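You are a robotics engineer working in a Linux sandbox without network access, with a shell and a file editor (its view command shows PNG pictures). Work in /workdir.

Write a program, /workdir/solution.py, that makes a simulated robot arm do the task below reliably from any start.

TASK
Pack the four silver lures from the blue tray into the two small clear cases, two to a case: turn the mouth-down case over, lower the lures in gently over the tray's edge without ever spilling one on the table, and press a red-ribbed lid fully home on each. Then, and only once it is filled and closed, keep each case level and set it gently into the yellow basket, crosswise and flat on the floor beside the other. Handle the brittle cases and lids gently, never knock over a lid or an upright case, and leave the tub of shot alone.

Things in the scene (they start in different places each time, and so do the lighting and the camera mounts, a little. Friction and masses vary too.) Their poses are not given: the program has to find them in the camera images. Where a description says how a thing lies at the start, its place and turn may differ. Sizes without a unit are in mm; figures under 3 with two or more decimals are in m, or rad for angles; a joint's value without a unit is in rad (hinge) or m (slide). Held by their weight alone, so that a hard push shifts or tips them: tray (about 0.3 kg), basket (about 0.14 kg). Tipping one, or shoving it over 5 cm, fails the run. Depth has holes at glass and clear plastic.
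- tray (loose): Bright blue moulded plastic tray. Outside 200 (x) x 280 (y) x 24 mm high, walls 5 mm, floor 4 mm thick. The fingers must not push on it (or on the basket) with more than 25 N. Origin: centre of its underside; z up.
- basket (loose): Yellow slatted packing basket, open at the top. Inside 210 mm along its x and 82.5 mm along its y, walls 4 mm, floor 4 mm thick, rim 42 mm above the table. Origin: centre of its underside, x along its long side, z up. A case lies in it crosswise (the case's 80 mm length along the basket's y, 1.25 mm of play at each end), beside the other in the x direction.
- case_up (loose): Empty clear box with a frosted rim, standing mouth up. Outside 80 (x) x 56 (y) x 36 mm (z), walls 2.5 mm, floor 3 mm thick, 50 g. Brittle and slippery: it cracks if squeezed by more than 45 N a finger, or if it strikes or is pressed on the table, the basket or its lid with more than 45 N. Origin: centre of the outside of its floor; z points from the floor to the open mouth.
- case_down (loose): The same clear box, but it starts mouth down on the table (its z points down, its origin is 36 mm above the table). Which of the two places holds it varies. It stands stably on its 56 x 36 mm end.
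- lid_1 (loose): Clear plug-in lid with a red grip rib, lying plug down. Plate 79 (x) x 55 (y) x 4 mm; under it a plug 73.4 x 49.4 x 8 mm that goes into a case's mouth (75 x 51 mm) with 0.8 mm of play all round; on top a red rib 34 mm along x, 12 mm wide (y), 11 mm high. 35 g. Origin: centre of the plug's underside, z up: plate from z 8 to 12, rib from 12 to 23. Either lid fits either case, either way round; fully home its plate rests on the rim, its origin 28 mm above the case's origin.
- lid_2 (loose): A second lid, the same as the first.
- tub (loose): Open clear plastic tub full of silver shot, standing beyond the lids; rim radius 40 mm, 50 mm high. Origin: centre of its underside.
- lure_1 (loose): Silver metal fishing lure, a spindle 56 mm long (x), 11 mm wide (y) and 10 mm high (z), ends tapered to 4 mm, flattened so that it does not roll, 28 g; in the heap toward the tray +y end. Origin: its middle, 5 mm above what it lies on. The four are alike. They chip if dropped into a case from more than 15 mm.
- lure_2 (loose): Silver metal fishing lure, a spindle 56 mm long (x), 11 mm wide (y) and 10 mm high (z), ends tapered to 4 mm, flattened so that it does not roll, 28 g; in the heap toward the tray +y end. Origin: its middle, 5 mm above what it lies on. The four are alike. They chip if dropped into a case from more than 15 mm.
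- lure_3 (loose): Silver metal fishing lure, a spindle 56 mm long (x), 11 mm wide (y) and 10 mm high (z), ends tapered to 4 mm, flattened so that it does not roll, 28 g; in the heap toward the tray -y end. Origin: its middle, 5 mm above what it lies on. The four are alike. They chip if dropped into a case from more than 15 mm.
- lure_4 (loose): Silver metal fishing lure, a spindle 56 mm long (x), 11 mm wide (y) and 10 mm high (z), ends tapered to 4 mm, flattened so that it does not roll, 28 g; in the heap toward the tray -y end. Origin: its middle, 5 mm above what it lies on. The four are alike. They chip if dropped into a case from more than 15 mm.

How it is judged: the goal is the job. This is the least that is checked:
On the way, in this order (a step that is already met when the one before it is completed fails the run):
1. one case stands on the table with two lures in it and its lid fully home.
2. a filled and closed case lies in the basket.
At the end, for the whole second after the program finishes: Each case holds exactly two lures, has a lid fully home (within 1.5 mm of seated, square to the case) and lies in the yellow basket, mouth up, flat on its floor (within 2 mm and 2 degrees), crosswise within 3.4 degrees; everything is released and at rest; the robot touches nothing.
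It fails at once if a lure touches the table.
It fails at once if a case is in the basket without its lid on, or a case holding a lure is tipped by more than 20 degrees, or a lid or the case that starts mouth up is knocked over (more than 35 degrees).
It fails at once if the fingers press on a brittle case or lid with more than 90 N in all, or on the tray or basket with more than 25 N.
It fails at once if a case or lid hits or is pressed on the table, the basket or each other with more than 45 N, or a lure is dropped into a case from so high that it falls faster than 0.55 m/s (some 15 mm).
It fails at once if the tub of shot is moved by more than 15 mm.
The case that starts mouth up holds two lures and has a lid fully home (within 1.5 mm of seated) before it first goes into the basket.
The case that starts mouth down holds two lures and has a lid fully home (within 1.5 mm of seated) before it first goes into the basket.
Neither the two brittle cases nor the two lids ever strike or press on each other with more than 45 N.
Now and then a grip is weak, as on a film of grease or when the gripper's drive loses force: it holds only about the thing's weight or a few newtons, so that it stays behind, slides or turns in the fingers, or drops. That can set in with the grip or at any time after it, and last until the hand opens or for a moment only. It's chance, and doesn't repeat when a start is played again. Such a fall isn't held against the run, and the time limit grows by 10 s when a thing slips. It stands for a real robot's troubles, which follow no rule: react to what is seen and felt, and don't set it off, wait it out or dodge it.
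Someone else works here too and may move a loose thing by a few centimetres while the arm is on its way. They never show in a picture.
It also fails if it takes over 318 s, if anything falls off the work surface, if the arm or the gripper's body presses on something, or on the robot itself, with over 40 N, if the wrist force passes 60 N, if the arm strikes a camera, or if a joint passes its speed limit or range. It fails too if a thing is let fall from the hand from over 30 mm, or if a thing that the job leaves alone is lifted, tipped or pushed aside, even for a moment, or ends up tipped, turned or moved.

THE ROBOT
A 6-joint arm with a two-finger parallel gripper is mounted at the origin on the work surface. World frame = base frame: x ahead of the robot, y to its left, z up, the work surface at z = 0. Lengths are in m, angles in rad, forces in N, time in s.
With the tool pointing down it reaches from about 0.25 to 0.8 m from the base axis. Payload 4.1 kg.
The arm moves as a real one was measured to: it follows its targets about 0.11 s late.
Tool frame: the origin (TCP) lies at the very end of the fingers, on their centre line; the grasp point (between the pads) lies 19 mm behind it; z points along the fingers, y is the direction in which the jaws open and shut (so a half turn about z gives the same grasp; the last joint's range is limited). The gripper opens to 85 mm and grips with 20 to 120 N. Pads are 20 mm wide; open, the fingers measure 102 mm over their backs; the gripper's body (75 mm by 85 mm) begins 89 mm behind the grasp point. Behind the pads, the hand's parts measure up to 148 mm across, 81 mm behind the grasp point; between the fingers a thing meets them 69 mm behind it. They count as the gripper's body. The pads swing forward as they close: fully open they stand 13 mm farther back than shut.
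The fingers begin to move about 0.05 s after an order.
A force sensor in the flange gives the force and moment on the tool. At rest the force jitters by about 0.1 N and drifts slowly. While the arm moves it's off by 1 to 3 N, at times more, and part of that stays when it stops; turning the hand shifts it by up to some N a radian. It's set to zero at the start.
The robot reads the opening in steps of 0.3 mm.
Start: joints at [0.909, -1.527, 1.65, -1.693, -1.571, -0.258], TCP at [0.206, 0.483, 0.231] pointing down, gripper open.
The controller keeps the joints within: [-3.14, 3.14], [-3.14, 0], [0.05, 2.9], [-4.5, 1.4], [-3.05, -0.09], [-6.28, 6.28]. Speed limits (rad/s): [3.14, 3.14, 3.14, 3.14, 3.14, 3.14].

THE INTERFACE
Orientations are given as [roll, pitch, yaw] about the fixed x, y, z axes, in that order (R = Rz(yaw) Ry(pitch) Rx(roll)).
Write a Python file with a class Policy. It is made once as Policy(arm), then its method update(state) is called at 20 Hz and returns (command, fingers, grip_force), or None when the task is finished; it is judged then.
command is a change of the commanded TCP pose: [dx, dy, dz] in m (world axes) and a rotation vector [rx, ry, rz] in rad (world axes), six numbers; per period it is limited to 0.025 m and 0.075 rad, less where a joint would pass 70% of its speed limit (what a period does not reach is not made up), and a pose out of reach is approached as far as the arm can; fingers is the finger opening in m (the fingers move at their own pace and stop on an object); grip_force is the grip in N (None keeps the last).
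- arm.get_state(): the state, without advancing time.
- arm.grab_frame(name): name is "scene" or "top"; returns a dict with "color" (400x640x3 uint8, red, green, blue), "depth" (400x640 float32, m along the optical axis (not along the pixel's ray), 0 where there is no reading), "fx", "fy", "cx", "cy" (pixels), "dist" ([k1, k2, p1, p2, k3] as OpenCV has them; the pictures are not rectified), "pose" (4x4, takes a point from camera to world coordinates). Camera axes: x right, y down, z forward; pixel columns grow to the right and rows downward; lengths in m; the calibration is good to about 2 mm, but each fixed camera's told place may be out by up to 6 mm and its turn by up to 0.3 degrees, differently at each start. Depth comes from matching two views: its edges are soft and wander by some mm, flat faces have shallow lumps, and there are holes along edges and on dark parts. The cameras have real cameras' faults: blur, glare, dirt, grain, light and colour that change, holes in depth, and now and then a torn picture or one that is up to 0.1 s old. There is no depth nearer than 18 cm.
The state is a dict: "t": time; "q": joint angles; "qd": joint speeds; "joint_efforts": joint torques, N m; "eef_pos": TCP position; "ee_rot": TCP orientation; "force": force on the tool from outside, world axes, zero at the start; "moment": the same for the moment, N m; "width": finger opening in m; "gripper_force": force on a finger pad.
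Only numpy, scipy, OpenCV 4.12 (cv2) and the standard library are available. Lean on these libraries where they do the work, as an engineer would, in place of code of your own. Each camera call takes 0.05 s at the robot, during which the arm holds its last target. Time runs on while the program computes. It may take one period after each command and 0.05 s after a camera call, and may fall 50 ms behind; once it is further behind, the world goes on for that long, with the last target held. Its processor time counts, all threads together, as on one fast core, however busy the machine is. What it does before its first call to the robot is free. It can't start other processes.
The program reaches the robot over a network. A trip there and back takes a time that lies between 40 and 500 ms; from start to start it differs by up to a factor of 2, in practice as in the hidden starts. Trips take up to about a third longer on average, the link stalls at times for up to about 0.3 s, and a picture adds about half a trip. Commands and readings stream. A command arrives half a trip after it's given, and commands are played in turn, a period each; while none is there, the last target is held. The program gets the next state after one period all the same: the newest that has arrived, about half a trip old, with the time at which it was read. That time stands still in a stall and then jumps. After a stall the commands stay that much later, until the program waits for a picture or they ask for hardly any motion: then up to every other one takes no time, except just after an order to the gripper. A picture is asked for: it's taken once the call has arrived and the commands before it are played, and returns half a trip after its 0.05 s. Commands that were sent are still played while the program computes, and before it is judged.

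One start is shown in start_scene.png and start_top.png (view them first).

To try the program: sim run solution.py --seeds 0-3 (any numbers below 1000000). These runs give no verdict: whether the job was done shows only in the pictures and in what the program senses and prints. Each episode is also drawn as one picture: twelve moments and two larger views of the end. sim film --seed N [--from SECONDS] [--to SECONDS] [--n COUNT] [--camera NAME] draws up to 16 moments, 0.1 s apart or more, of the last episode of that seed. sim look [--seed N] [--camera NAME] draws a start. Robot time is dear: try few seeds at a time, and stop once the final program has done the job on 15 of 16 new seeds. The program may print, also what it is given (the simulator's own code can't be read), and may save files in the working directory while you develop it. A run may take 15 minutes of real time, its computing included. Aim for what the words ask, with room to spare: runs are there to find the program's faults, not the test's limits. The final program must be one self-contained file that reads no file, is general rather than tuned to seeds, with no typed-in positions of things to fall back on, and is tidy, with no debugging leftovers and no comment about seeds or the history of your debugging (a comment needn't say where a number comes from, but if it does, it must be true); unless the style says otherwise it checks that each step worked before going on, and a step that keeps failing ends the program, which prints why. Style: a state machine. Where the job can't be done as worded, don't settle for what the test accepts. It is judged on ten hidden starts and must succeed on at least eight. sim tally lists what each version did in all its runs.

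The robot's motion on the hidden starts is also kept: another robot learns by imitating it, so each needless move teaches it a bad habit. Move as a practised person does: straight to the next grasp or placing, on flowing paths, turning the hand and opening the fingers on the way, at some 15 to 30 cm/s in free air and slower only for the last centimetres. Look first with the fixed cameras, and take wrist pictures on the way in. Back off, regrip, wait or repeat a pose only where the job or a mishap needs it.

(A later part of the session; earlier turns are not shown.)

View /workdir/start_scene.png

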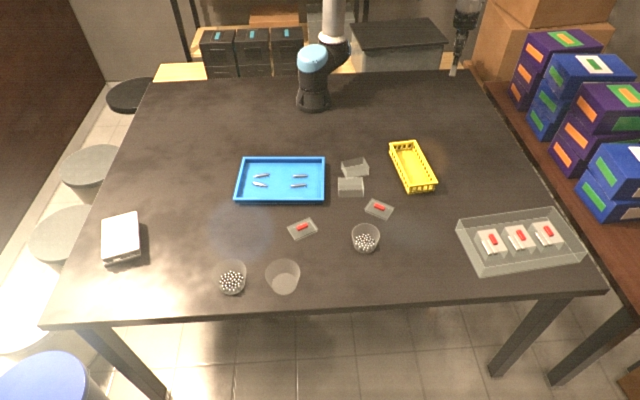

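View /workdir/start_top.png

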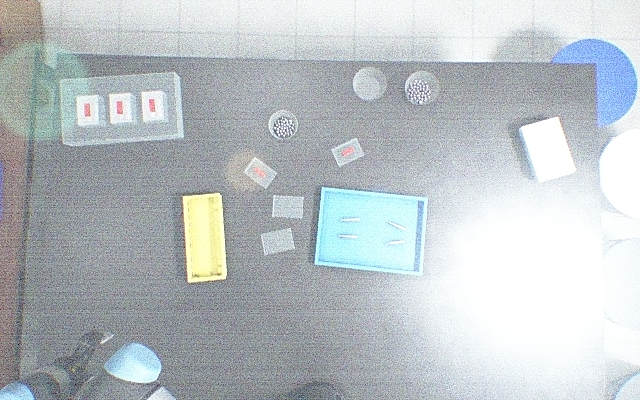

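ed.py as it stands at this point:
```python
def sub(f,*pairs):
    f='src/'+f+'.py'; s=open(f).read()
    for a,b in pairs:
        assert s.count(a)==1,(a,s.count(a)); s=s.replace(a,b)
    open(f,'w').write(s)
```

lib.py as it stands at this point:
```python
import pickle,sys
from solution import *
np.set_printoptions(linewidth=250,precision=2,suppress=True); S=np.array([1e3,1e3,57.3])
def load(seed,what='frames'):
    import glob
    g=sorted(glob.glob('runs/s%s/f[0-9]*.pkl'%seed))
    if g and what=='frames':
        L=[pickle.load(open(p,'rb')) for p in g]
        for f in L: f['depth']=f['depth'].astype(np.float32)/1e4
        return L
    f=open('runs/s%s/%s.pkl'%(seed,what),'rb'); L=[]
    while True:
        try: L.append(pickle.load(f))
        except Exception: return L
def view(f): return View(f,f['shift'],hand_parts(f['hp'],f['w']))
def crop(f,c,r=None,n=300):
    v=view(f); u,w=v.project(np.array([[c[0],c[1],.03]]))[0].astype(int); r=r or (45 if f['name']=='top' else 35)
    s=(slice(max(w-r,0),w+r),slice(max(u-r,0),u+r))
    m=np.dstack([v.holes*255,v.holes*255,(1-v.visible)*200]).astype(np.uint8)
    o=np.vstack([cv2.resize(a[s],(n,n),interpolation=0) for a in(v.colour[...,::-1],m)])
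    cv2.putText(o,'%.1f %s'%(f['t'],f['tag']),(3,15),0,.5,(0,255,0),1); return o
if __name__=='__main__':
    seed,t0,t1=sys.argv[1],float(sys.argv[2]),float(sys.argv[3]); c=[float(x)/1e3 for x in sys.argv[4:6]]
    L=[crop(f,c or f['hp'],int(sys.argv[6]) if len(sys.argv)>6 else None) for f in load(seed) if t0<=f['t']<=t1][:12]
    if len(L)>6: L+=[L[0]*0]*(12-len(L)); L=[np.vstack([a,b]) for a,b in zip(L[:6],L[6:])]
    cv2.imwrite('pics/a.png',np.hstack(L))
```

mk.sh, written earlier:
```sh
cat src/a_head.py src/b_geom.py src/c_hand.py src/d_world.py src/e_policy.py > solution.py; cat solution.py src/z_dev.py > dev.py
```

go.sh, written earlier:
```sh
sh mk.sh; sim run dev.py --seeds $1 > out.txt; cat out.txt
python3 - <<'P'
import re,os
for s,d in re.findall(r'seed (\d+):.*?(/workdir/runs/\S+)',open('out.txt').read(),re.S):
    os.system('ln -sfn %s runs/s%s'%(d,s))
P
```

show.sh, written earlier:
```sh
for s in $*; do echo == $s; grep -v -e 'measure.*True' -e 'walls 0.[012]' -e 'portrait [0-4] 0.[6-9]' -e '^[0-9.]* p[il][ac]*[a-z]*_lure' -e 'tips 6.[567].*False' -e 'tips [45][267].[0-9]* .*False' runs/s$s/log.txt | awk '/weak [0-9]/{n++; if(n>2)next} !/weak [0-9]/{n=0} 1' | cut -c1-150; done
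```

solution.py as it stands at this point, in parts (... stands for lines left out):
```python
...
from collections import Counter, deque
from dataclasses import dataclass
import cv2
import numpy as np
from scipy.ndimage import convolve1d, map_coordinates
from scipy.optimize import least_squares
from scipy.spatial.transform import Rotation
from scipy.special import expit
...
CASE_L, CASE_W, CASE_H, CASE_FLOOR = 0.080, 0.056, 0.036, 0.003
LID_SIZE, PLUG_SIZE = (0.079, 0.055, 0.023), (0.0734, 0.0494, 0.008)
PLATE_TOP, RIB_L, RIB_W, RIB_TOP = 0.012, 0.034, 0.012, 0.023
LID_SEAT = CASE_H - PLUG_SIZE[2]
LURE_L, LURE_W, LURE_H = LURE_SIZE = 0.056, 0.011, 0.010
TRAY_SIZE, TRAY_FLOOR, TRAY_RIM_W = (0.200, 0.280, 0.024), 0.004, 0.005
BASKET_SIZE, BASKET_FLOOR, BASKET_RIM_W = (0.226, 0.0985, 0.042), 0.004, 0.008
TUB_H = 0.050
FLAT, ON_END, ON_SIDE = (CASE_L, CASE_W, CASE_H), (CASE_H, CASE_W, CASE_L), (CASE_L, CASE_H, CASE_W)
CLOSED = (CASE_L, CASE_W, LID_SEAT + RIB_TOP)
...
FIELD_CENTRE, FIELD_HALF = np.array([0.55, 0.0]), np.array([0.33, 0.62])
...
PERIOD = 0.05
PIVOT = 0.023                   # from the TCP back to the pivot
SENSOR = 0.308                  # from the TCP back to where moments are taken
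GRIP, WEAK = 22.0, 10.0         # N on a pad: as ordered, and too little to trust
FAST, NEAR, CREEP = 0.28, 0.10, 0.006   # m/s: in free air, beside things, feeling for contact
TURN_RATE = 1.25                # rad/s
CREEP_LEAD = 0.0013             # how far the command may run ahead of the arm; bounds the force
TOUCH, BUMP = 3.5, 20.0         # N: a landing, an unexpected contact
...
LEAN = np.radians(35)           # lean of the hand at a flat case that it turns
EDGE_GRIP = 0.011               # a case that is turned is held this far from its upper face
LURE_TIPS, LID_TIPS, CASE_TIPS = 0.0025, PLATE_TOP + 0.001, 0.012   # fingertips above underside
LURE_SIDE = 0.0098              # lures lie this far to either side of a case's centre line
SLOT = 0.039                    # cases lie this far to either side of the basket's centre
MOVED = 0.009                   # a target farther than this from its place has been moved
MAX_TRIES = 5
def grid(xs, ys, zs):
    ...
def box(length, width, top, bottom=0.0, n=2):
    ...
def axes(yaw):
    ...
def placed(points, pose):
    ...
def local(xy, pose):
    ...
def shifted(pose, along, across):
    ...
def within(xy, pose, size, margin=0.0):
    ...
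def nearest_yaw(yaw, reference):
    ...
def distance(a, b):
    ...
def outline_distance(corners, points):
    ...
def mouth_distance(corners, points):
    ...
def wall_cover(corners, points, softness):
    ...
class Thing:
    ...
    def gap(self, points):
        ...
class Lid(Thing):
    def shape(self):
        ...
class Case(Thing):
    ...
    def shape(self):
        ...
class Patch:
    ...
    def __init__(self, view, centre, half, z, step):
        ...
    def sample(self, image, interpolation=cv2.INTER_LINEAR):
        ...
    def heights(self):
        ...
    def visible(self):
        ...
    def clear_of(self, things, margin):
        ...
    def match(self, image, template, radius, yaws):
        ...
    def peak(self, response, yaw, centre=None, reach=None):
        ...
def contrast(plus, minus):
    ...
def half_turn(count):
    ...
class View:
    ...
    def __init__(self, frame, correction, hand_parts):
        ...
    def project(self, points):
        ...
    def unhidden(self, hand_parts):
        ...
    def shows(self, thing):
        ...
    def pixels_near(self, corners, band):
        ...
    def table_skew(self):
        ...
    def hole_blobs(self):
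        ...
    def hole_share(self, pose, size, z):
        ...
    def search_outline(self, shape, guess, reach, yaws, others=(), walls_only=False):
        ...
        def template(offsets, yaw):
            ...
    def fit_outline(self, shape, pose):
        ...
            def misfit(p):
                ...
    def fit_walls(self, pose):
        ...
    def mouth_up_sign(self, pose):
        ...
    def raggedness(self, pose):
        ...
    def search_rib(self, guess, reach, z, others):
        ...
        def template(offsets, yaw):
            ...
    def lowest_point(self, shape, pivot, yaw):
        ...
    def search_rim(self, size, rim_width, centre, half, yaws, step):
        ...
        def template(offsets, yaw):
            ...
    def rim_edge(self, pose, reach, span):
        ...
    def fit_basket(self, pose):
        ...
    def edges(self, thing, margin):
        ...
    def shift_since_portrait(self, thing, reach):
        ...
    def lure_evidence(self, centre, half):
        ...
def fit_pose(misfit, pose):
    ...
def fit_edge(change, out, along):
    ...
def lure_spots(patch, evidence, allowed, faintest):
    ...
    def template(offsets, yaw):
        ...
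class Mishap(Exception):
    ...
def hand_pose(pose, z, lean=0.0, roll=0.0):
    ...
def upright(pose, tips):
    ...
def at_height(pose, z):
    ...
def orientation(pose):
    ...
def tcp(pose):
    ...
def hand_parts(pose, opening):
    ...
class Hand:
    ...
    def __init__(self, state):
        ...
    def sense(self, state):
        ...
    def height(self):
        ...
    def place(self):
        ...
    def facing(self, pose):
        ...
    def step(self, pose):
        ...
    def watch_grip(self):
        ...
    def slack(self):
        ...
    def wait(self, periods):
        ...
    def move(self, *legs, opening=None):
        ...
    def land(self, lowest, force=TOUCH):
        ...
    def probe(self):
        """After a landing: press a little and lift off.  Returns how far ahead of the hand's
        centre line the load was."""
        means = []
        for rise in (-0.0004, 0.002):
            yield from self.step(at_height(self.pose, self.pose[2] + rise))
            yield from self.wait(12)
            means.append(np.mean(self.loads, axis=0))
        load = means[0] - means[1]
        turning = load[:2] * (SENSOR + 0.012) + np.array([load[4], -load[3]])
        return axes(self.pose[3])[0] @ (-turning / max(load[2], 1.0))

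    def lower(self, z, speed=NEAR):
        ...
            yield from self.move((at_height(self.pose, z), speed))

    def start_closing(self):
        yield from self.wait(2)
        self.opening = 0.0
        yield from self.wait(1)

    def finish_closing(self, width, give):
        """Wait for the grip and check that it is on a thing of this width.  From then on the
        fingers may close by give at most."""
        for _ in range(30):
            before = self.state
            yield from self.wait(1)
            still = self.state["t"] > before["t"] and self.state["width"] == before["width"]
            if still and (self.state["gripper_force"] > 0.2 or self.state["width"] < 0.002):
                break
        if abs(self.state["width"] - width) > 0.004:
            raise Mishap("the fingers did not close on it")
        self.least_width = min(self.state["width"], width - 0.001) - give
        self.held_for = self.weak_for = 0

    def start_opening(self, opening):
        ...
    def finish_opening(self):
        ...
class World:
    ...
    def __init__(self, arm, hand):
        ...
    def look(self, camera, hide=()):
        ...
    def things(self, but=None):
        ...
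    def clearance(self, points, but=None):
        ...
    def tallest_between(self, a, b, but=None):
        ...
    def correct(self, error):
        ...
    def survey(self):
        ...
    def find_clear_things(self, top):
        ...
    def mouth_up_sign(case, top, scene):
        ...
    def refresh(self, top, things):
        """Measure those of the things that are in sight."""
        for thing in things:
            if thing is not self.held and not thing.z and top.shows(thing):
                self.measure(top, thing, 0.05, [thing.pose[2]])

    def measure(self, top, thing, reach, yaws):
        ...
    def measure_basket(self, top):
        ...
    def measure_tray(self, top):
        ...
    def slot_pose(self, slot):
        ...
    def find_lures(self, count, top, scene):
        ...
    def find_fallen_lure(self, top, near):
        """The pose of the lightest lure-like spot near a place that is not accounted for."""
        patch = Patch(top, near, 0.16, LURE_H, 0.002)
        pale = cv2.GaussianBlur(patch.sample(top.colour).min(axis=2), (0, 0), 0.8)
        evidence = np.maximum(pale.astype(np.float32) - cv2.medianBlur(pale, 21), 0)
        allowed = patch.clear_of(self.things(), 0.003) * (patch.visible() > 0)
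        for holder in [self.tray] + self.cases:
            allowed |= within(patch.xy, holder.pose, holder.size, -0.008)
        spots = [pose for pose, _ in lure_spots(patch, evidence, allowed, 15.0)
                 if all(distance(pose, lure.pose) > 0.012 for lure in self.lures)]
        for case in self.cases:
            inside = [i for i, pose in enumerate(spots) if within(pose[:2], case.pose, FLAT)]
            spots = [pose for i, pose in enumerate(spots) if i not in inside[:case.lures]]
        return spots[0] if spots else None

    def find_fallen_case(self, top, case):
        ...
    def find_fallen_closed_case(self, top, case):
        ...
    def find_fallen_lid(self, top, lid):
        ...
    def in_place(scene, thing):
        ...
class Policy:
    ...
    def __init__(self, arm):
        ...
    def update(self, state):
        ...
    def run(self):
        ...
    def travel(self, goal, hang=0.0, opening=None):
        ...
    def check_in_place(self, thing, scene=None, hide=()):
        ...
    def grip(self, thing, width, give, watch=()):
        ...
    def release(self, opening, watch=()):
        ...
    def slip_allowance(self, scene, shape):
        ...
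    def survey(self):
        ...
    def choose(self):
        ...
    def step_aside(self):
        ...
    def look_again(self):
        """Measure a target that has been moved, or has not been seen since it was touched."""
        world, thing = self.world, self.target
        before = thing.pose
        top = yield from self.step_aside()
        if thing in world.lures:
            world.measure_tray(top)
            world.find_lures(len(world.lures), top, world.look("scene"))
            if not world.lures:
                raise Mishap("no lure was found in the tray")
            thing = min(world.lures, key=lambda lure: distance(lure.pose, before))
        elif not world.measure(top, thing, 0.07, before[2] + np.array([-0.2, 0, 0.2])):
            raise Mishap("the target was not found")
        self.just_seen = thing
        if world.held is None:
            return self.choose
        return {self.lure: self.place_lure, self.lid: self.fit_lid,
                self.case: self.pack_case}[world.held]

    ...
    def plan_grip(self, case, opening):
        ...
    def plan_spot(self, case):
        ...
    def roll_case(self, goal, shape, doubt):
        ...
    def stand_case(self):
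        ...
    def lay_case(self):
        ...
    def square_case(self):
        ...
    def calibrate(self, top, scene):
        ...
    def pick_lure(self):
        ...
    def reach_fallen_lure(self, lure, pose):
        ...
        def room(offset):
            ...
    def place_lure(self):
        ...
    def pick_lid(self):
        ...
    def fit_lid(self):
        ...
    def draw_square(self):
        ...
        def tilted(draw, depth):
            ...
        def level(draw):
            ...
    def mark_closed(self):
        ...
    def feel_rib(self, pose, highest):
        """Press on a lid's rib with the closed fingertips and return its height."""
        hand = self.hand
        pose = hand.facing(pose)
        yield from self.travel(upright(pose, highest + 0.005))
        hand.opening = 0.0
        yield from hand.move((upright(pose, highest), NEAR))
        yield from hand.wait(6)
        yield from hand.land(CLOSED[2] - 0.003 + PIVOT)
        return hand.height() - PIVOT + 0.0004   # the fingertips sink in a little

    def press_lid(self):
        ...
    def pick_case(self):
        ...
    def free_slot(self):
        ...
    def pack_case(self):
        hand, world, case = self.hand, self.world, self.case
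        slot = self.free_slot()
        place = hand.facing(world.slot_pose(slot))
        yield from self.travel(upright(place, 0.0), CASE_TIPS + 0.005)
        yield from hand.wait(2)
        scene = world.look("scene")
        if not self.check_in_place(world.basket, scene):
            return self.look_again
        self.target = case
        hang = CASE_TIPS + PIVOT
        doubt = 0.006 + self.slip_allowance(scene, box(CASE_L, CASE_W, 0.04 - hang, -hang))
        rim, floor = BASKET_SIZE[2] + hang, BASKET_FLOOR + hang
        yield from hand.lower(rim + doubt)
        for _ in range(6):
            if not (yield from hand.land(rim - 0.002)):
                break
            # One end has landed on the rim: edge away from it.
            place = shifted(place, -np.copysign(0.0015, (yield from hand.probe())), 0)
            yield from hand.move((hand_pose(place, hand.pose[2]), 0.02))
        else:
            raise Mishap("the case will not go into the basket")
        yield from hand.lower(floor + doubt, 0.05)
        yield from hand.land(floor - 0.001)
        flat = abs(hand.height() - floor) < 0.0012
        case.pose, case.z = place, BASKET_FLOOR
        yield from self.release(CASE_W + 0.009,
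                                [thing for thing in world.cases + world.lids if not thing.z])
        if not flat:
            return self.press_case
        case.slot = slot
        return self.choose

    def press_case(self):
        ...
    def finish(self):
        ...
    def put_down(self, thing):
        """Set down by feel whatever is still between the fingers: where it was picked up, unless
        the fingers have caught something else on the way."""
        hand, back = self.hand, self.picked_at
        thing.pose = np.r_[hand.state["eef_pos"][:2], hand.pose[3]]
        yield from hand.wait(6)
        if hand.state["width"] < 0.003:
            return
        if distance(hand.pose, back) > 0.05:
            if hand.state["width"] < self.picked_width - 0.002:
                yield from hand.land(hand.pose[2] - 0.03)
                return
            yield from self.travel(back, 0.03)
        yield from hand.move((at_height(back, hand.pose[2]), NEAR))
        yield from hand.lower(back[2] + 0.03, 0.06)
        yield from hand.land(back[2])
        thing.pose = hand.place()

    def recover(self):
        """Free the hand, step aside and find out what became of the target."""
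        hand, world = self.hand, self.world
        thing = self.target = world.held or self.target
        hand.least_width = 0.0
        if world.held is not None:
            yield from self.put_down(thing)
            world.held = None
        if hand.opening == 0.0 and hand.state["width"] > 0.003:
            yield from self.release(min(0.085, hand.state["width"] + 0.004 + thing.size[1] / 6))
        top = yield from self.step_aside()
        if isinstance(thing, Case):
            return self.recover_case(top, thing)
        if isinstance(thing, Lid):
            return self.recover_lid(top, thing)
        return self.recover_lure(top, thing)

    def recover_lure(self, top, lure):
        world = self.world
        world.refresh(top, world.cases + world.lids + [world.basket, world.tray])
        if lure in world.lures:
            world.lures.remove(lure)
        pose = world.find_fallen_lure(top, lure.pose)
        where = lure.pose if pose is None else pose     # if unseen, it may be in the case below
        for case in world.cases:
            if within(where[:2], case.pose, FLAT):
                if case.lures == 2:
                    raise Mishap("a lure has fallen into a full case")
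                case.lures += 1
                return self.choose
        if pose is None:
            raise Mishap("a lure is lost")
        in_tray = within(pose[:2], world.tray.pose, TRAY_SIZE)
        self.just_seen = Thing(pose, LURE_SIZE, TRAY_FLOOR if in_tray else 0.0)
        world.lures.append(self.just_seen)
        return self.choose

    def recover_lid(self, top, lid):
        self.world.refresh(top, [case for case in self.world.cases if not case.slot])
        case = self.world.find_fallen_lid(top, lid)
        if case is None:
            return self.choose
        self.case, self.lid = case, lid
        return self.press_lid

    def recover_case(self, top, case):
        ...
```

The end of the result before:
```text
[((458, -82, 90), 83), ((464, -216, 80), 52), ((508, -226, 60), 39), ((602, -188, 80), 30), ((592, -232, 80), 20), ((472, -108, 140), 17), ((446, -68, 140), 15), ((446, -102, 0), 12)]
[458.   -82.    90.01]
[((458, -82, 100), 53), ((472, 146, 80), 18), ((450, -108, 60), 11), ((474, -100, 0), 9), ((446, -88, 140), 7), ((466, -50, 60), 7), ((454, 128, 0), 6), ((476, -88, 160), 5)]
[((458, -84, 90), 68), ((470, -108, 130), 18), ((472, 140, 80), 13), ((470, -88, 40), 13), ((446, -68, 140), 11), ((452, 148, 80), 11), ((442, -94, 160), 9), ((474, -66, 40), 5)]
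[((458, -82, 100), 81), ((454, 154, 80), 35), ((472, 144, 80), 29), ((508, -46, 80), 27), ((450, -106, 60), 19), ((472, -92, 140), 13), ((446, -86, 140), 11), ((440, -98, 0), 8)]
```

```bash
cd /workdir; python3 - <<'E'
from ed import sub
sub('d_world',("Patch(top, near, 0.16,","Patch(top, near, 0.14,"),
('''        allowed = patch.clear_of(self.things(), 0.003) * (patch.visible() > 0)
''','''        evidence *= 2 - patch.clear_of(self.cases, 0.0)     # in a case it stands out less
        allowed = patch.clear_of(self.things(), 0.003) & patch.clear_of([self.tray], 0.009)
'''),("lure_spots(patch, evidence, allowed, 15.0)","lure_spots(patch, evidence * patch.visible(), allowed, 20.0)"))
E
(sh go.sh 8 "FAULTS=[('place_lure',26,1),('place_lure',52,3),('fit_lid',18,1)]; LID_ERR=[(0,0),(.002,-.002),(-.002,.0018)]; BASKET_ERR=[.003,-.003]" | grep -v -e printed -e drawn; sh show.sh 8)
```

```text
seed 8: ran (126.44 s, 0.38 s of it while the program computed)
  peaks (forces smoothed over 0.04 s; joint_speed as a share of its limit): {'wrist_N': 11.75, 'joint_speed': 0.4}; upsets: ['case_up was moved 16 mm at 1.9 s']
    /workdir/runs/1799221813_2678
    12.7 s, lay_case: the grip is weak
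    32.0 s, place_lure: it slipped from the fingers
    71.3 s, fit_lid: it slipped from the fingers
    76.9 s: the target seems to have been moved
    Done: both cases are filled, closed and in the basket.
1 run
== 8
0.0 survey
  lures [ 483. -348.   90.] [ 435. -346.   80.] [ 463. -216.   80.] [ 507. -228.   70.]
  correct [2.7 0.4]
0.4 stand_case
  slip 6.0
  land t 9.6 tips 22.02 xy [502.8 -26.3] touch True F 14.3 w 55.0
  correct [1.1 4.9]
9.9 lay_case
  weak 12.56 w 55.8 f 6.3
  weak 12.61 w 55.8 f 4.0
  MISHAP 12.7 the grip is weak
12.7 recover
  land t 16.6 tips 17.13 xy [500. -40.] touch False F -4.1 w 55.8
18.6 lay_case
  slip 2.0
  land t 26.8 tips 3.12 xy [500. -40.] touch True F 12.3 w 55.0
  correct [-1.9 -0. ]
  INJECT drop 31.7083
  weak 31.86 w 12.3 f 0.0
  weak 31.91 w 12.8 f 0.0
  MISHAP 32.0 it slipped from the fingers
32.0 recover
  fallen lure [451.4 -82.6  70. ]
  land t 39.3 tips 2.62 xy [448.7 -90.1] touch False F 1.0 w 20.0
  weak 66.58 w 10.8 f 2.6
  weak 66.62 w 10.8 f 2.5
67.7 pick_lid
70.1 fit_lid
  INJECT drop 70.975
  weak 71.12 w 13.6 f 0.0
  weak 71.17 w 14.1 f 0.0
  MISHAP 71.3 it slipped from the fingers
71.3 recover
73.0 pick_lid
75.8 fit_lid
  NOT in place [465.7 152.8  78.4]
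76.9 look_again
78.4 fit_lid
  land t 81.9 tips 49.00 xy [461.2 149.7] touch True F 11.1 w 10.0
  land t 83.8 tips 50.72 xy [459.8 150.4] touch False F 0.5 w 10.0
  land t 88.0 tips 41.17 xy [458.9 153.1] touch True F 11.6 w 10.0
88.6 pick_case
89.7 pack_case
    portrait 6 0.89
  slip 2.0
  land t 93.9 tips 53.92 xy [458.1 334.8] touch True F 8.2 w 54.7
  probe 20
  land t 96.2 tips 54.03 xy [458.  333.3] touch True F 6.4 w 54.7
  probe 46
  land t 101.3 tips 16.25 xy [458.  331.8] touch True F 10.3 w 54.7
101.5 pick_lid
104.9 fit_lid
  land t 110.5 tips 41.14 xy [500. -40.] touch True F 10.7 w 10.0
111.1 pick_case
112.2 pack_case
  slip 6.0
  land t 118.1 tips 53.96 xy [535.9 326.4] touch True F 6.3 w 54.7
  probe -75
  land t 123.7 tips 16.30 xy [536.  327.9] touch True F 7.7 w 54.7
123.9 finish
```

```bash
cd /workdir; (sh go.sh 9-10 "FAULTS=[('stand_case',27,1),('lay_case',22,1),('place_lure',50,3),('pack_case',17,1),('pack_case',62,3)]; LID_ERR=[(-.002,.0018),(.002,.002)]" | grep -v -e printed -e drawn; sh show.sh 9 10)
```

```text
seed 9: ran (160.7 s, 0.53 s of it while the program computed)
  peaks (forces smoothed over 0.04 s; joint_speed as a share of its limit): {'wrist_N': 13.7, 'joint_speed': 0.48}; upsets: ['case_up was moved 22 mm at 2.3 s']
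    /workdir/runs/1799222059_5270
    11.9 s, lay_case: it slipped from the fingers
    69.2 s, pack_case: it slipped from the fingers
    100.3 s, pack_case: the case will not go into the basket
    Done: both cases are filled, closed and in the basket.
seed 10: ran (60.24 s, 0.89 s of it while the program computed)
  peaks (forces smoothed over 0.04 s; joint_speed as a share of its limit): {'wrist_N': 9.3, 'joint_speed': 0.4}
    /workdir/runs/1799222059_5271
    4.8 s, stand_case: the grip is weak
    24.2 s, lay_case: it slipped from the fingers
    54.1 s, place_lure: the grip is weak
    56.1 s, recover: a lure is lost
    56.8 s, recover: a lure is lost
    57.4 s, recover: a lure is lost
    58.1 s, recover: a lure is lost
    58.7 s, recover: a lure is lost
    Giving up: recover keeps failing.
2 run
== 9
0.0 survey
  lures [ 525. -108.  100.] [ 485. -102.  110.] [ 549. -236.   90.] [ 505. -238.   90.]
  correct [-2.7  0. ]
0.5 stand_case
  INJECT drop 5.4583
  weak 5.61 w 58.9 f 0.0
  weak 5.66 w 59.1 f 0.0
  slip 25.3
  land t 7.9 tips 34.96 xy [442.8  46.3] touch True F 13.0 w 55.0
8.2 lay_case
  INJECT drop 11.575
  weak 11.73 w 58.9 f 0.0
  weak 11.78 w 59.1 f 0.2
  MISHAP 11.9 it slipped from the fingers
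11.9 recover
  land t 17.9 tips 17.15 xy [440.  60.] touch False F 0.7 w 0.0
19.6 square_case
  correct [-4.1  0.6]
  INJECT drop 45.5
  weak 45.65 w 12.6 f 0.0
  weak 45.69 w 12.8 f 0.1
  land t 45.9 tips 10.59 xy [449.6  62. ] touch True F 15.0 w 8.2
54.0 pick_lid
57.0 fit_lid
  land t 60.5 tips 49.08 xy [555.6 194.2] touch True F 10.0 w 10.0
  land t 62.4 tips 50.91 xy [554.2 194.9] touch False F -0.8 w 10.0
  land t 66.5 tips 41.14 xy [553.3 197.6] touch True F 8.5 w 10.0
67.0 pick_case
68.1 pack_case
  INJECT drop 68.95
  weak 69.10 w 58.3 f 0.0
  weak 69.14 w 58.6 f 0.0
  MISHAP 69.2 it slipped from the fingers
69.2 recover
  land t 74.8 tips 49.19 xy [541.1 351.9] touch False F 0.1 w 0.0
76.7 press_lid
  land t 81.4 tips 50.54 xy [542.1 295.6] touch True F 10.6 w 0.0
81.4 pick_case
83.7 pack_case
    portrait 6 0.66
  slip 0.0
  land t 86.8 tips 54.16 xy [538.9 379.8] touch True F 6.4 w 54.5
  probe -36
  land t 89.2 tips 54.04 xy [538.7 381.3] touch True F 6.5 w 54.5
  probe 11
  land t 91.5 tips 54.10 xy [538.9 379.8] touch True F 4.9 w 54.5
  probe -18
  land t 93.9 tips 54.09 xy [538.7 381.3] touch True F 5.3 w 54.5
  probe -23
  land t 96.2 tips 54.08 xy [538.6 382.8] touch True F 5.9 w 54.5
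  probe -33
  land t 98.6 tips 54.07 xy [538.4 384.3] touch True F 4.9 w 54.5
  probe -52
  MISHAP 100.3 the case will not go into the basket
100.3 recover
  land t 108.5 tips 12.33 xy [542.1 295.6] touch True F 3.2 w 54.5
110.7 press_lid
  land t 115.8 tips 50.52 xy [542.  295.7] touch True F 9.4 w 0.0
115.8 pick_case
118.2 pack_case
    portrait 6 0.66
  slip 0.0
  land t 121.4 tips 54.13 xy [538.9 379.8] touch True F 6.0 w 54.5
  probe -68
  land t 123.7 tips 54.17 xy [538.7 381.3] touch True F 4.7 w 54.5
  probe -4
  land t 126.0 tips 54.04 xy [538.6 382.8] touch True F 5.5 w 54.5
  probe -23
  land t 128.4 tips 54.04 xy [538.4 384.3] touch True F 5.4 w 54.5
  probe -3
  land t 130.7 tips 53.94 xy [538.3 385.8] touch True F 4.0 w 54.5
  probe -38
  land t 135.5 tips 16.32 xy [538.2 387.2] touch True F 9.0 w 54.5
135.7 pick_lid
139.7 fit_lid
  land t 143.4 tips 48.93 xy [437.8  60.9] touch True F 6.1 w 10.0
  land t 145.2 tips 50.72 xy [436.3  61. ] touch False F 0.1 w 10.0
  land t 149.2 tips 41.24 xy [434.3  63. ] touch True F 13.4 w 10.0
149.8 pick_case
150.8 pack_case
    portrait 2 0.59
  slip 0.0
  land t 158.0 tips 16.30 xy [616.6 392.6] touch True F 6.8 w 54.7
158.2 finish
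== 10
0.0 survey
  lures [ 596. -184.   80.] [ 640. -200.   90.] [ 576. -314.   70.] [ 616. -322.   90.]
  correct [0.9 1.8]
0.4 stand_case
  weak 4.67 w 55.8 f 5.2
  weak 4.72 w 56.0 f 1.8
  MISHAP 4.8 the grip is weak
4.8 recover
  land t 10.9 tips 2.09 xy [592.6  78.8] touch False F 1.7 w 56.0
12.9 stand_case
  INJECT drop 17.5167
  weak 17.67 w 56.5 f 0.0
  weak 17.72 w 58.9 f 0.0
  slip 30.8
  land t 20.2 tips 34.08 xy [597.2 -33.7] touch True F 9.3 w 55.0
20.5 lay_case
  INJECT drop 23.8667
  weak 24.02 w 58.6 f 0.0
  weak 24.07 w 59.1 f 0.7
  MISHAP 24.2 it slipped from the fingers
24.2 recover
26.3 square_case
  correct [ 0.2 -0.1]
  INJECT drop 50.125
  weak 50.27 w 12.6 f 0.0
  weak 50.32 w 12.8 f 0.0
  land t 50.6 tips 10.81 xy [611.4 -23.4] touch True F 10.0 w 8.5
  weak 53.99 w 10.5 f 5.1
  weak 54.04 w 10.8 f 1.2
  MISHAP 54.1 the grip is weak
54.1 recover
  fallen lure None
  MISHAP 56.1 a lure is lost
56.1 recover
  fallen lure None
  MISHAP 56.8 a lure is lost
56.8 recover
  fallen lure None
  MISHAP 57.4 a lure is lost
57.4 recover
  fallen lure None
  MISHAP 58.1 a lure is lost
58.1 recover
  fallen lure None
  MISHAP 58.7 a lure is lost
```

```bash
cd /workdir; tail -22 runs/s10/log.txt | head -14; python3 lib.py 10 52 56.5 600 -280 70; python3 - <<'E'
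from lib import *
f=[f for f in load(10) if f['tag']=='recover' and f['t']>55][0]; top=view(f)
patch = Patch(top, np.r_[.6,-.3], 0.14, LURE_H, 0.002)
pale = cv2.GaussianBlur(patch.sample(top.colour).min(axis=2), (0, 0), 0.8)
ev = np.maximum(pale.astype(np.float32) - cv2.medianBlur(pale, 21), 0)
print([(p*S,round(s)) for p,s in lure_spots(patch,ev,ev>-1,5)])
E
```

View /workdir/pics/a.png

```text
  fallen lure None
  MISHAP 57.4 a lure is lost
57.4 recover
    walls 0.14
  measure Case [601.8 -21.6  79.6] True
  measure Case [455.8 -34.9  67.2] True
  measure Lid [720.9   2.6  73.8] True
  measure Lid [632.5 203.1  87.3] True
  measure Thing [547.1 330.    4.7] True
  measure Thing [ 612.1 -250.3  170.6] True
  fallen lure None
  MISHAP 58.1 a lure is lost
58.1 recover
    walls 0.13
[(array([ 500.  , -300.  ,   80.01]), 39), (array([ 508.  , -250.  ,   80.01]), 35), (array([ 518.  , -186.  ,   80.01]), 34), (array([ 510.  , -380.  ,  170.01]), 32), (array([ 492.  , -346.  ,   80.01]), 32), (array([ 664.  , -404.  ,  170.01]), 30), (array([ 690.  , -386.  ,   80.01]), 30), (array([ 560.  , -388.  ,  170.01]), 28)]
```

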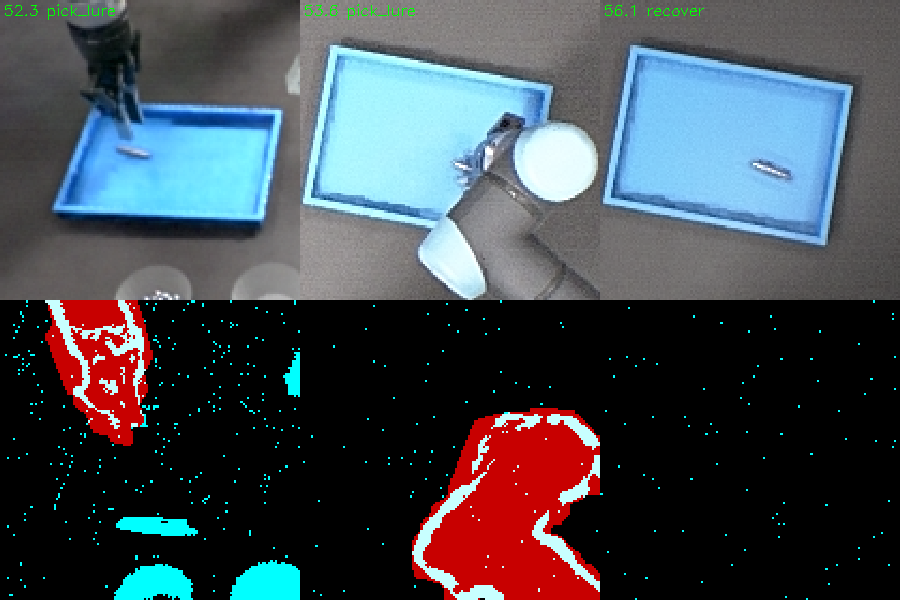

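```bash
cd /workdir; python3 - <<'E'
from ed import sub
sub('d_world',('''        """The pose of the lightest lure-like spot near a place that is not accounted for."""
        patch = Patch(top, near, 0.14, LURE_H, 0.002)
        pale = cv2.GaussianBlur(patch.sample(top.colour).min(axis=2), (0, 0), 0.8)
        evidence = np.maximum(pale.astype(np.float32) - cv2.medianBlur(pale, 21), 0)
        evidence *= 2 - patch.clear_of(self.cases, 0.0)     # in a case it stands out less
''','''        """The pose of the clearest lure-like spot near a place that is not accounted for."""
        patch, in_tray = top.lure_evidence(near, 0.14)
        pale = cv2.GaussianBlur(patch.sample(top.colour).min(axis=2), (0, 0), 0.8)
        change = pale.astype(np.float32) - cv2.medianBlur(pale, 21)
        on_table = np.maximum(change, -0.4 * change) * patch.visible()
        on_table *= 2 - patch.clear_of(self.cases, 0.0)     # in a case it stands out less
        evidence = np.where(patch.clear_of([self.tray], 0.0), on_table / 12,
                            in_tray / self.faintest_lure)
'''),("evidence * patch.visible(), allowed, 20.0)","evidence, allowed, 1.0)"),
("within(patch.xy, holder.pose, holder.size, -0.008)","within(patch.xy, holder.pose, holder.size, margin)"),
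("        for holder in [self.tray] + self.cases:","        for holder, margin in [(self.tray, -0.014)] + [(case, -0.007) for case in self.cases]:"))
sub('c_hand',("(-0.0004, 0.002)","(-0.0007, 0.0023)"),
('''    def finish_closing(self, width, give):
        """Wait for the grip and check that it is on a thing of this width.  From then on the
        fingers may close by give at most."""
        for _ in range(30):
            before = self.state
            yield from self.wait(1)
            still = self.state["t"] > before["t"] and self.state["width"] == before["width"]
            if still and (self.state["gripper_force"] > 0.2 or self.state["width"] < 0.002):
                break
''','''    def settle_fingers(self):
        """Wait until the closing fingers have stopped, on a thing or on each other."""
        for _ in range(30):
            before = self.state
            yield from self.wait(1)
            still = self.state["t"] > before["t"] and self.state["width"] == before["width"]
            if still and (self.state["gripper_force"] > 0.2 or self.state["width"] < 0.002):
                return

    def finish_closing(self, width, give):
        """Wait for the grip and check that it is on a thing of this width.  From then on the
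        fingers may close by give at most."""
        yield from self.settle_fingers()
'''))
sub('e_policy',('''        yield from hand.wait(6)
        if hand.state["width"] < 0.003:''','''        yield from hand.wait(4)
        yield from hand.settle_fingers()
        if hand.state["width"] < 0.003:'''),
('''        top = yield from self.step_aside()
        if isinstance(thing, Case):''','''        if thing is self.lure and thing not in world.lures and thing.portrait is not None \\
                and distance(thing.pose, self.picked_at) < 0.03:
            thing.pose = self.picked_at[[0, 1, 3]]      # still in the tray, most likely as it lay
            world.lures.append(thing)
            return self.choose
        top = yield from self.step_aside()
        world.refresh(top, world.things(but=thing))
        if isinstance(thing, Case):'''),
("        world.refresh(top, world.cases + world.lids + [world.basket, world.tray])\n",""),
("        self.world.refresh(top, [case for case in self.world.cases if not case.slot])\n",""),
("        for _ in range(6):\n","        for _ in range(8):\n"))
sub('d_world',("            if thing is not self.held and not thing.z and top.shows(thing):","            if thing not in self.others + [self.held] and not thing.z and top.shows(thing):"))
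E
sh mk.sh; python3 - <<'E'
from lib import *
import solution
for seed,near,t0 in((10,(.58,-.31),55),(8,(.45,-.1),30)):
    F=load(seed)
    class A:
        def grab_frame(_,n): return F[n!='top']
    P=Policy(A()); P.update(dict(t=0,eef_pos=np.array([.206,.483,.231]),ee_rot=np.array([np.pi,0,1.167]),force=np.zeros(3),moment=np.zeros(3),width=.085,gripper_force=0)); w=P.world
    f=[f for f in F if f['tag']=='recover' and f['t']>t0][0]; w.correct(f['shift'][:2]-w.correction['top'][:2])
    if seed==8: w.cases[0].pose=np.r_[.5,-.04,1.36]; w.cases[1].pose=np.r_[.4633,.1513,1.368]
    else: w.lures=[]; w.cases[0].pose=np.r_[.6018,-.0216,1.39]
    old=solution.__dict__.setdefault('_o',solution.lure_spots)
    def ls(*a):
        r=old(*a[:3],.3); print([(tuple(np.round(p*S).astype(int).tolist()),round(s,1)) for p,s in r]); return old(*a)
    solution.lure_spots=ls
    print(w.find_fallen_lure(view(f),np.r_[near,0])*S); w.find_fallen_lure(view(f),np.r_[.55,.05,0])
    solution.lure_spots=old
E
(sh go.sh 10-13 "" | grep -v -e printed -e drawn; sh show.sh 10 11 12 13)
```

```text
[((578, -310, 70), 2.2), ((676, -412, 170), 1.1), ((630, -408, 0), 0.7), ((710, -356, 90), 0.6), ((584, -402, 170), 0.6), ((574, -284, 130), 0.5), ((532, -194, 80), 0.5), ((568, -302, 20), 0.5)]
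[ 578.   -310.     70.01]
[((612, -18, 80), 6.2), ((466, -32, 70), 6.1), ((446, -28, 70), 5.1), ((602, 4, 140), 1.4), ((486, -16, 20), 1.4), ((600, -16, 40), 1.4), ((476, -40, 110), 0.9), ((596, -36, 40), 0.7)]
[((452, -82, 70), 5.9), ((464, -214, 80), 1.7), ((512, -218, 60), 1.7), ((456, -108, 110), 1.2), ((464, -86, 0), 1.0), ((432, -100, 20), 0.9), ((446, -62, 110), 0.8), ((564, -138, 170), 0.7)]
[452.   -82.    70.01]
[((454, -76, 70), 4.4), ((464, -86, 0), 1.5), ((444, -66, 110), 1.3), ((452, -46, 110), 0.4), ((432, -72, 150), 0.4), ((502, -10, 170), 0.4), ((512, -60, 80), 0.4), ((474, -66, 20), 0.3)]
seed 10: ran (82.89 s, 0.16 s of it while the program computed)
  peaks (forces smoothed over 0.04 s; joint_speed as a share of its limit): {'wrist_N': 11.65, 'joint_speed': 0.4}
    /workdir/runs/1799222350_10103
    Done: both cases are filled, closed and in the basket.
seed 11: ran (90.99 s, 0.27 s of it while the program computed)
  peaks (forces smoothed over 0.04 s; joint_speed as a share of its limit): {'wrist_N': 14.39, 'joint_speed': 0.41}
    /workdir/runs/1799222350_10101
    69.7 s, fit_lid: it slipped from the fingers
    Done: both cases are filled, closed and in the basket.
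seed 12: ran (88.5 s, 0.12 s of it while the program computed)
  peaks (forces smoothed over 0.04 s; joint_speed as a share of its limit): {'wrist_N': 12.47, 'joint_speed': 0.51}
    /workdir/runs/1799222350_10099
    21.2 s, place_lure: the grip is weak
    Done: both cases are filled, closed and in the basket.
seed 13: ran (88.04 s, 0.28 s of it while the program computed)
  peaks (forces smoothed over 0.04 s; joint_speed as a share of its limit): {'wrist_N': 16.71, 'joint_speed': 0.5}; upsets: ['case_up was moved 32 mm at 2.3 s']
    /workdir/runs/1799222350_10102
    Done: both cases are filled, closed and in the basket.
4 run
== 10
0.0 survey
  lures [ 596. -184.   80.] [ 640. -200.   90.] [ 576. -314.   70.] [ 616. -322.   90.]
  correct [0.9 1.8]
0.4 stand_case
  slip 6.0
  land t 10.0 tips 21.12 xy [597.2 -33.7] touch True F 11.8 w 55.0
  correct [ 1.1 -4. ]
10.3 lay_case
  slip 2.0
  land t 17.4 tips 2.00 xy [600. -20.] touch True F 10.5 w 55.0
  correct [-2.7 -0.1]
47.2 pick_lid
49.8 fit_lid
  land t 55.2 tips 41.20 xy [454.3 -39.1] touch True F 12.3 w 10.0
55.8 pick_case
56.8 pack_case
  slip 0.0
  land t 63.5 tips 16.25 xy [506.7 322.9] touch True F 11.1 w 54.7
63.8 pick_lid
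66.6 fit_lid
  land t 71.8 tips 41.16 xy [600. -20.] touch True F 8.6 w 10.0
72.3 pick_case
73.4 pack_case
  slip 0.0
  land t 80.1 tips 16.33 xy [587.5 329.6] touch True F 8.1 w 54.5
80.4 finish
== 11
0.0 survey
  lures [ 503. -296.   60.] [ 473. -414.   60.] [ 469. -286.  100.] [ 445. -406.   80.]
  correct [ 0.9 -0.9]
0.5 stand_case
  slip 2.0
  land t 8.4 tips 20.89 xy [462.8  46.3] touch True F 13.9 w 55.0
  correct [ 2.5 -2.9]
8.7 lay_case
  slip 2.0
  land t 15.5 tips 4.03 xy [460.  60.] touch True F 14.4 w 55.0
  correct [2.5 5.4]
48.5 pick_lid
51.0 fit_lid
  land t 56.5 tips 41.21 xy [460.  60.] touch True F 12.1 w 10.0
57.1 pick_case
58.1 pack_case
  slip 0.0
  land t 65.0 tips 16.22 xy [471.9 430.7] touch True F 9.3 w 54.7
65.2 pick_lid
69.0 fit_lid
  weak 69.58 w 11.8 f 2.0
  weak 69.63 w 11.8 f 2.1
  MISHAP 69.7 it slipped from the fingers
69.7 recover
71.4 pick_lid
74.3 fit_lid
  land t 79.5 tips 41.17 xy [513.2 -60.3] touch True F 10.9 w 10.0
80.0 pick_case
81.1 pack_case
  slip 0.0
  land t 88.3 tips 16.39 xy [549.7 423.3] touch True F 7.1 w 54.7
88.5 finish
== 12
0.0 survey
  lures [ 586. -121.   90.] [ 626. -125.  100.] [ 576. -257.   70.] [ 626. -263.   90.]
  correct [ 2.3 -1.8]
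0.4 stand_case
  slip 2.0
  land t 9.1 tips 19.16 xy [562.8  26.3] touch True F 12.9 w 55.0
  correct [ 0.1 -2.2]
9.4 lay_case
  weak 11.90 w 55.8 f 6.2
  slip 9.3
  land t 17.3 tips 4.06 xy [560.  40.] touch True F 11.1 w 54.7
  correct [-2.4 -0.5]
  weak 21.06 w 10.8 f 1.0
  weak 21.11 w 10.8 f 1.3
  MISHAP 21.2 the grip is weak
21.2 recover
    portrait 0 1.00
51.3 pick_lid
54.1 fit_lid
  land t 59.2 tips 41.23 xy [468.9 136.7] touch True F 12.0 w 10.0
59.7 pick_case
60.8 pack_case
  slip 2.0
  land t 67.7 tips 16.39 xy [481.5 435. ] touch True F 8.2 w 54.7
68.0 pick_lid
72.0 fit_lid
  land t 77.3 tips 41.15 xy [559.7  41.7] touch True F 10.1 w 10.0
77.8 pick_case
78.8 pack_case
  slip 0.0
  land t 85.8 tips 16.42 xy [403.8 442.1] touch True F 9.2 w 54.7
86.0 finish
== 13
0.0 survey
  lures [ 580. -412.   80.] [ 542. -390.   80.] [ 612. -286.   80.] [ 576. -276.   90.]
  correct [-2.7 -0.9]
0.5 stand_case
  slip 14.0
  land t 10.8 tips 22.46 xy [ 456.5 -133.5] touch True F 14.9 w 55.0
  correct [-0.  -5.5]
11.2 lay_case
  slip 10.0
  land t 19.6 tips 4.16 xy [ 460. -120.] touch True F 16.0 w 55.0
  correct [-7.3  1.9]
50.2 pick_lid
53.0 fit_lid
  land t 58.0 tips 41.19 xy [583.4 -35.2] touch True F 9.5 w 10.0
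58.5 pick_case
59.5 pack_case
  slip 2.0
  land t 64.7 tips 51.93 xy [527.6 433.6] touch False F -0.7 w 54.5
  land t 67.3 tips 16.43 xy [527.6 433.6] touch True F 7.7 w 54.5
67.5 pick_lid
70.4 fit_lid
  land t 76.3 tips 41.21 xy [ 460. -120.] touch True F 11.1 w 10.0
76.8 pick_case
77.9 pack_case
  slip 0.0
  land t 85.3 tips 16.37 xy [450.5 442.9] touch True F 7.9 w 54.7
85.5 finish
```

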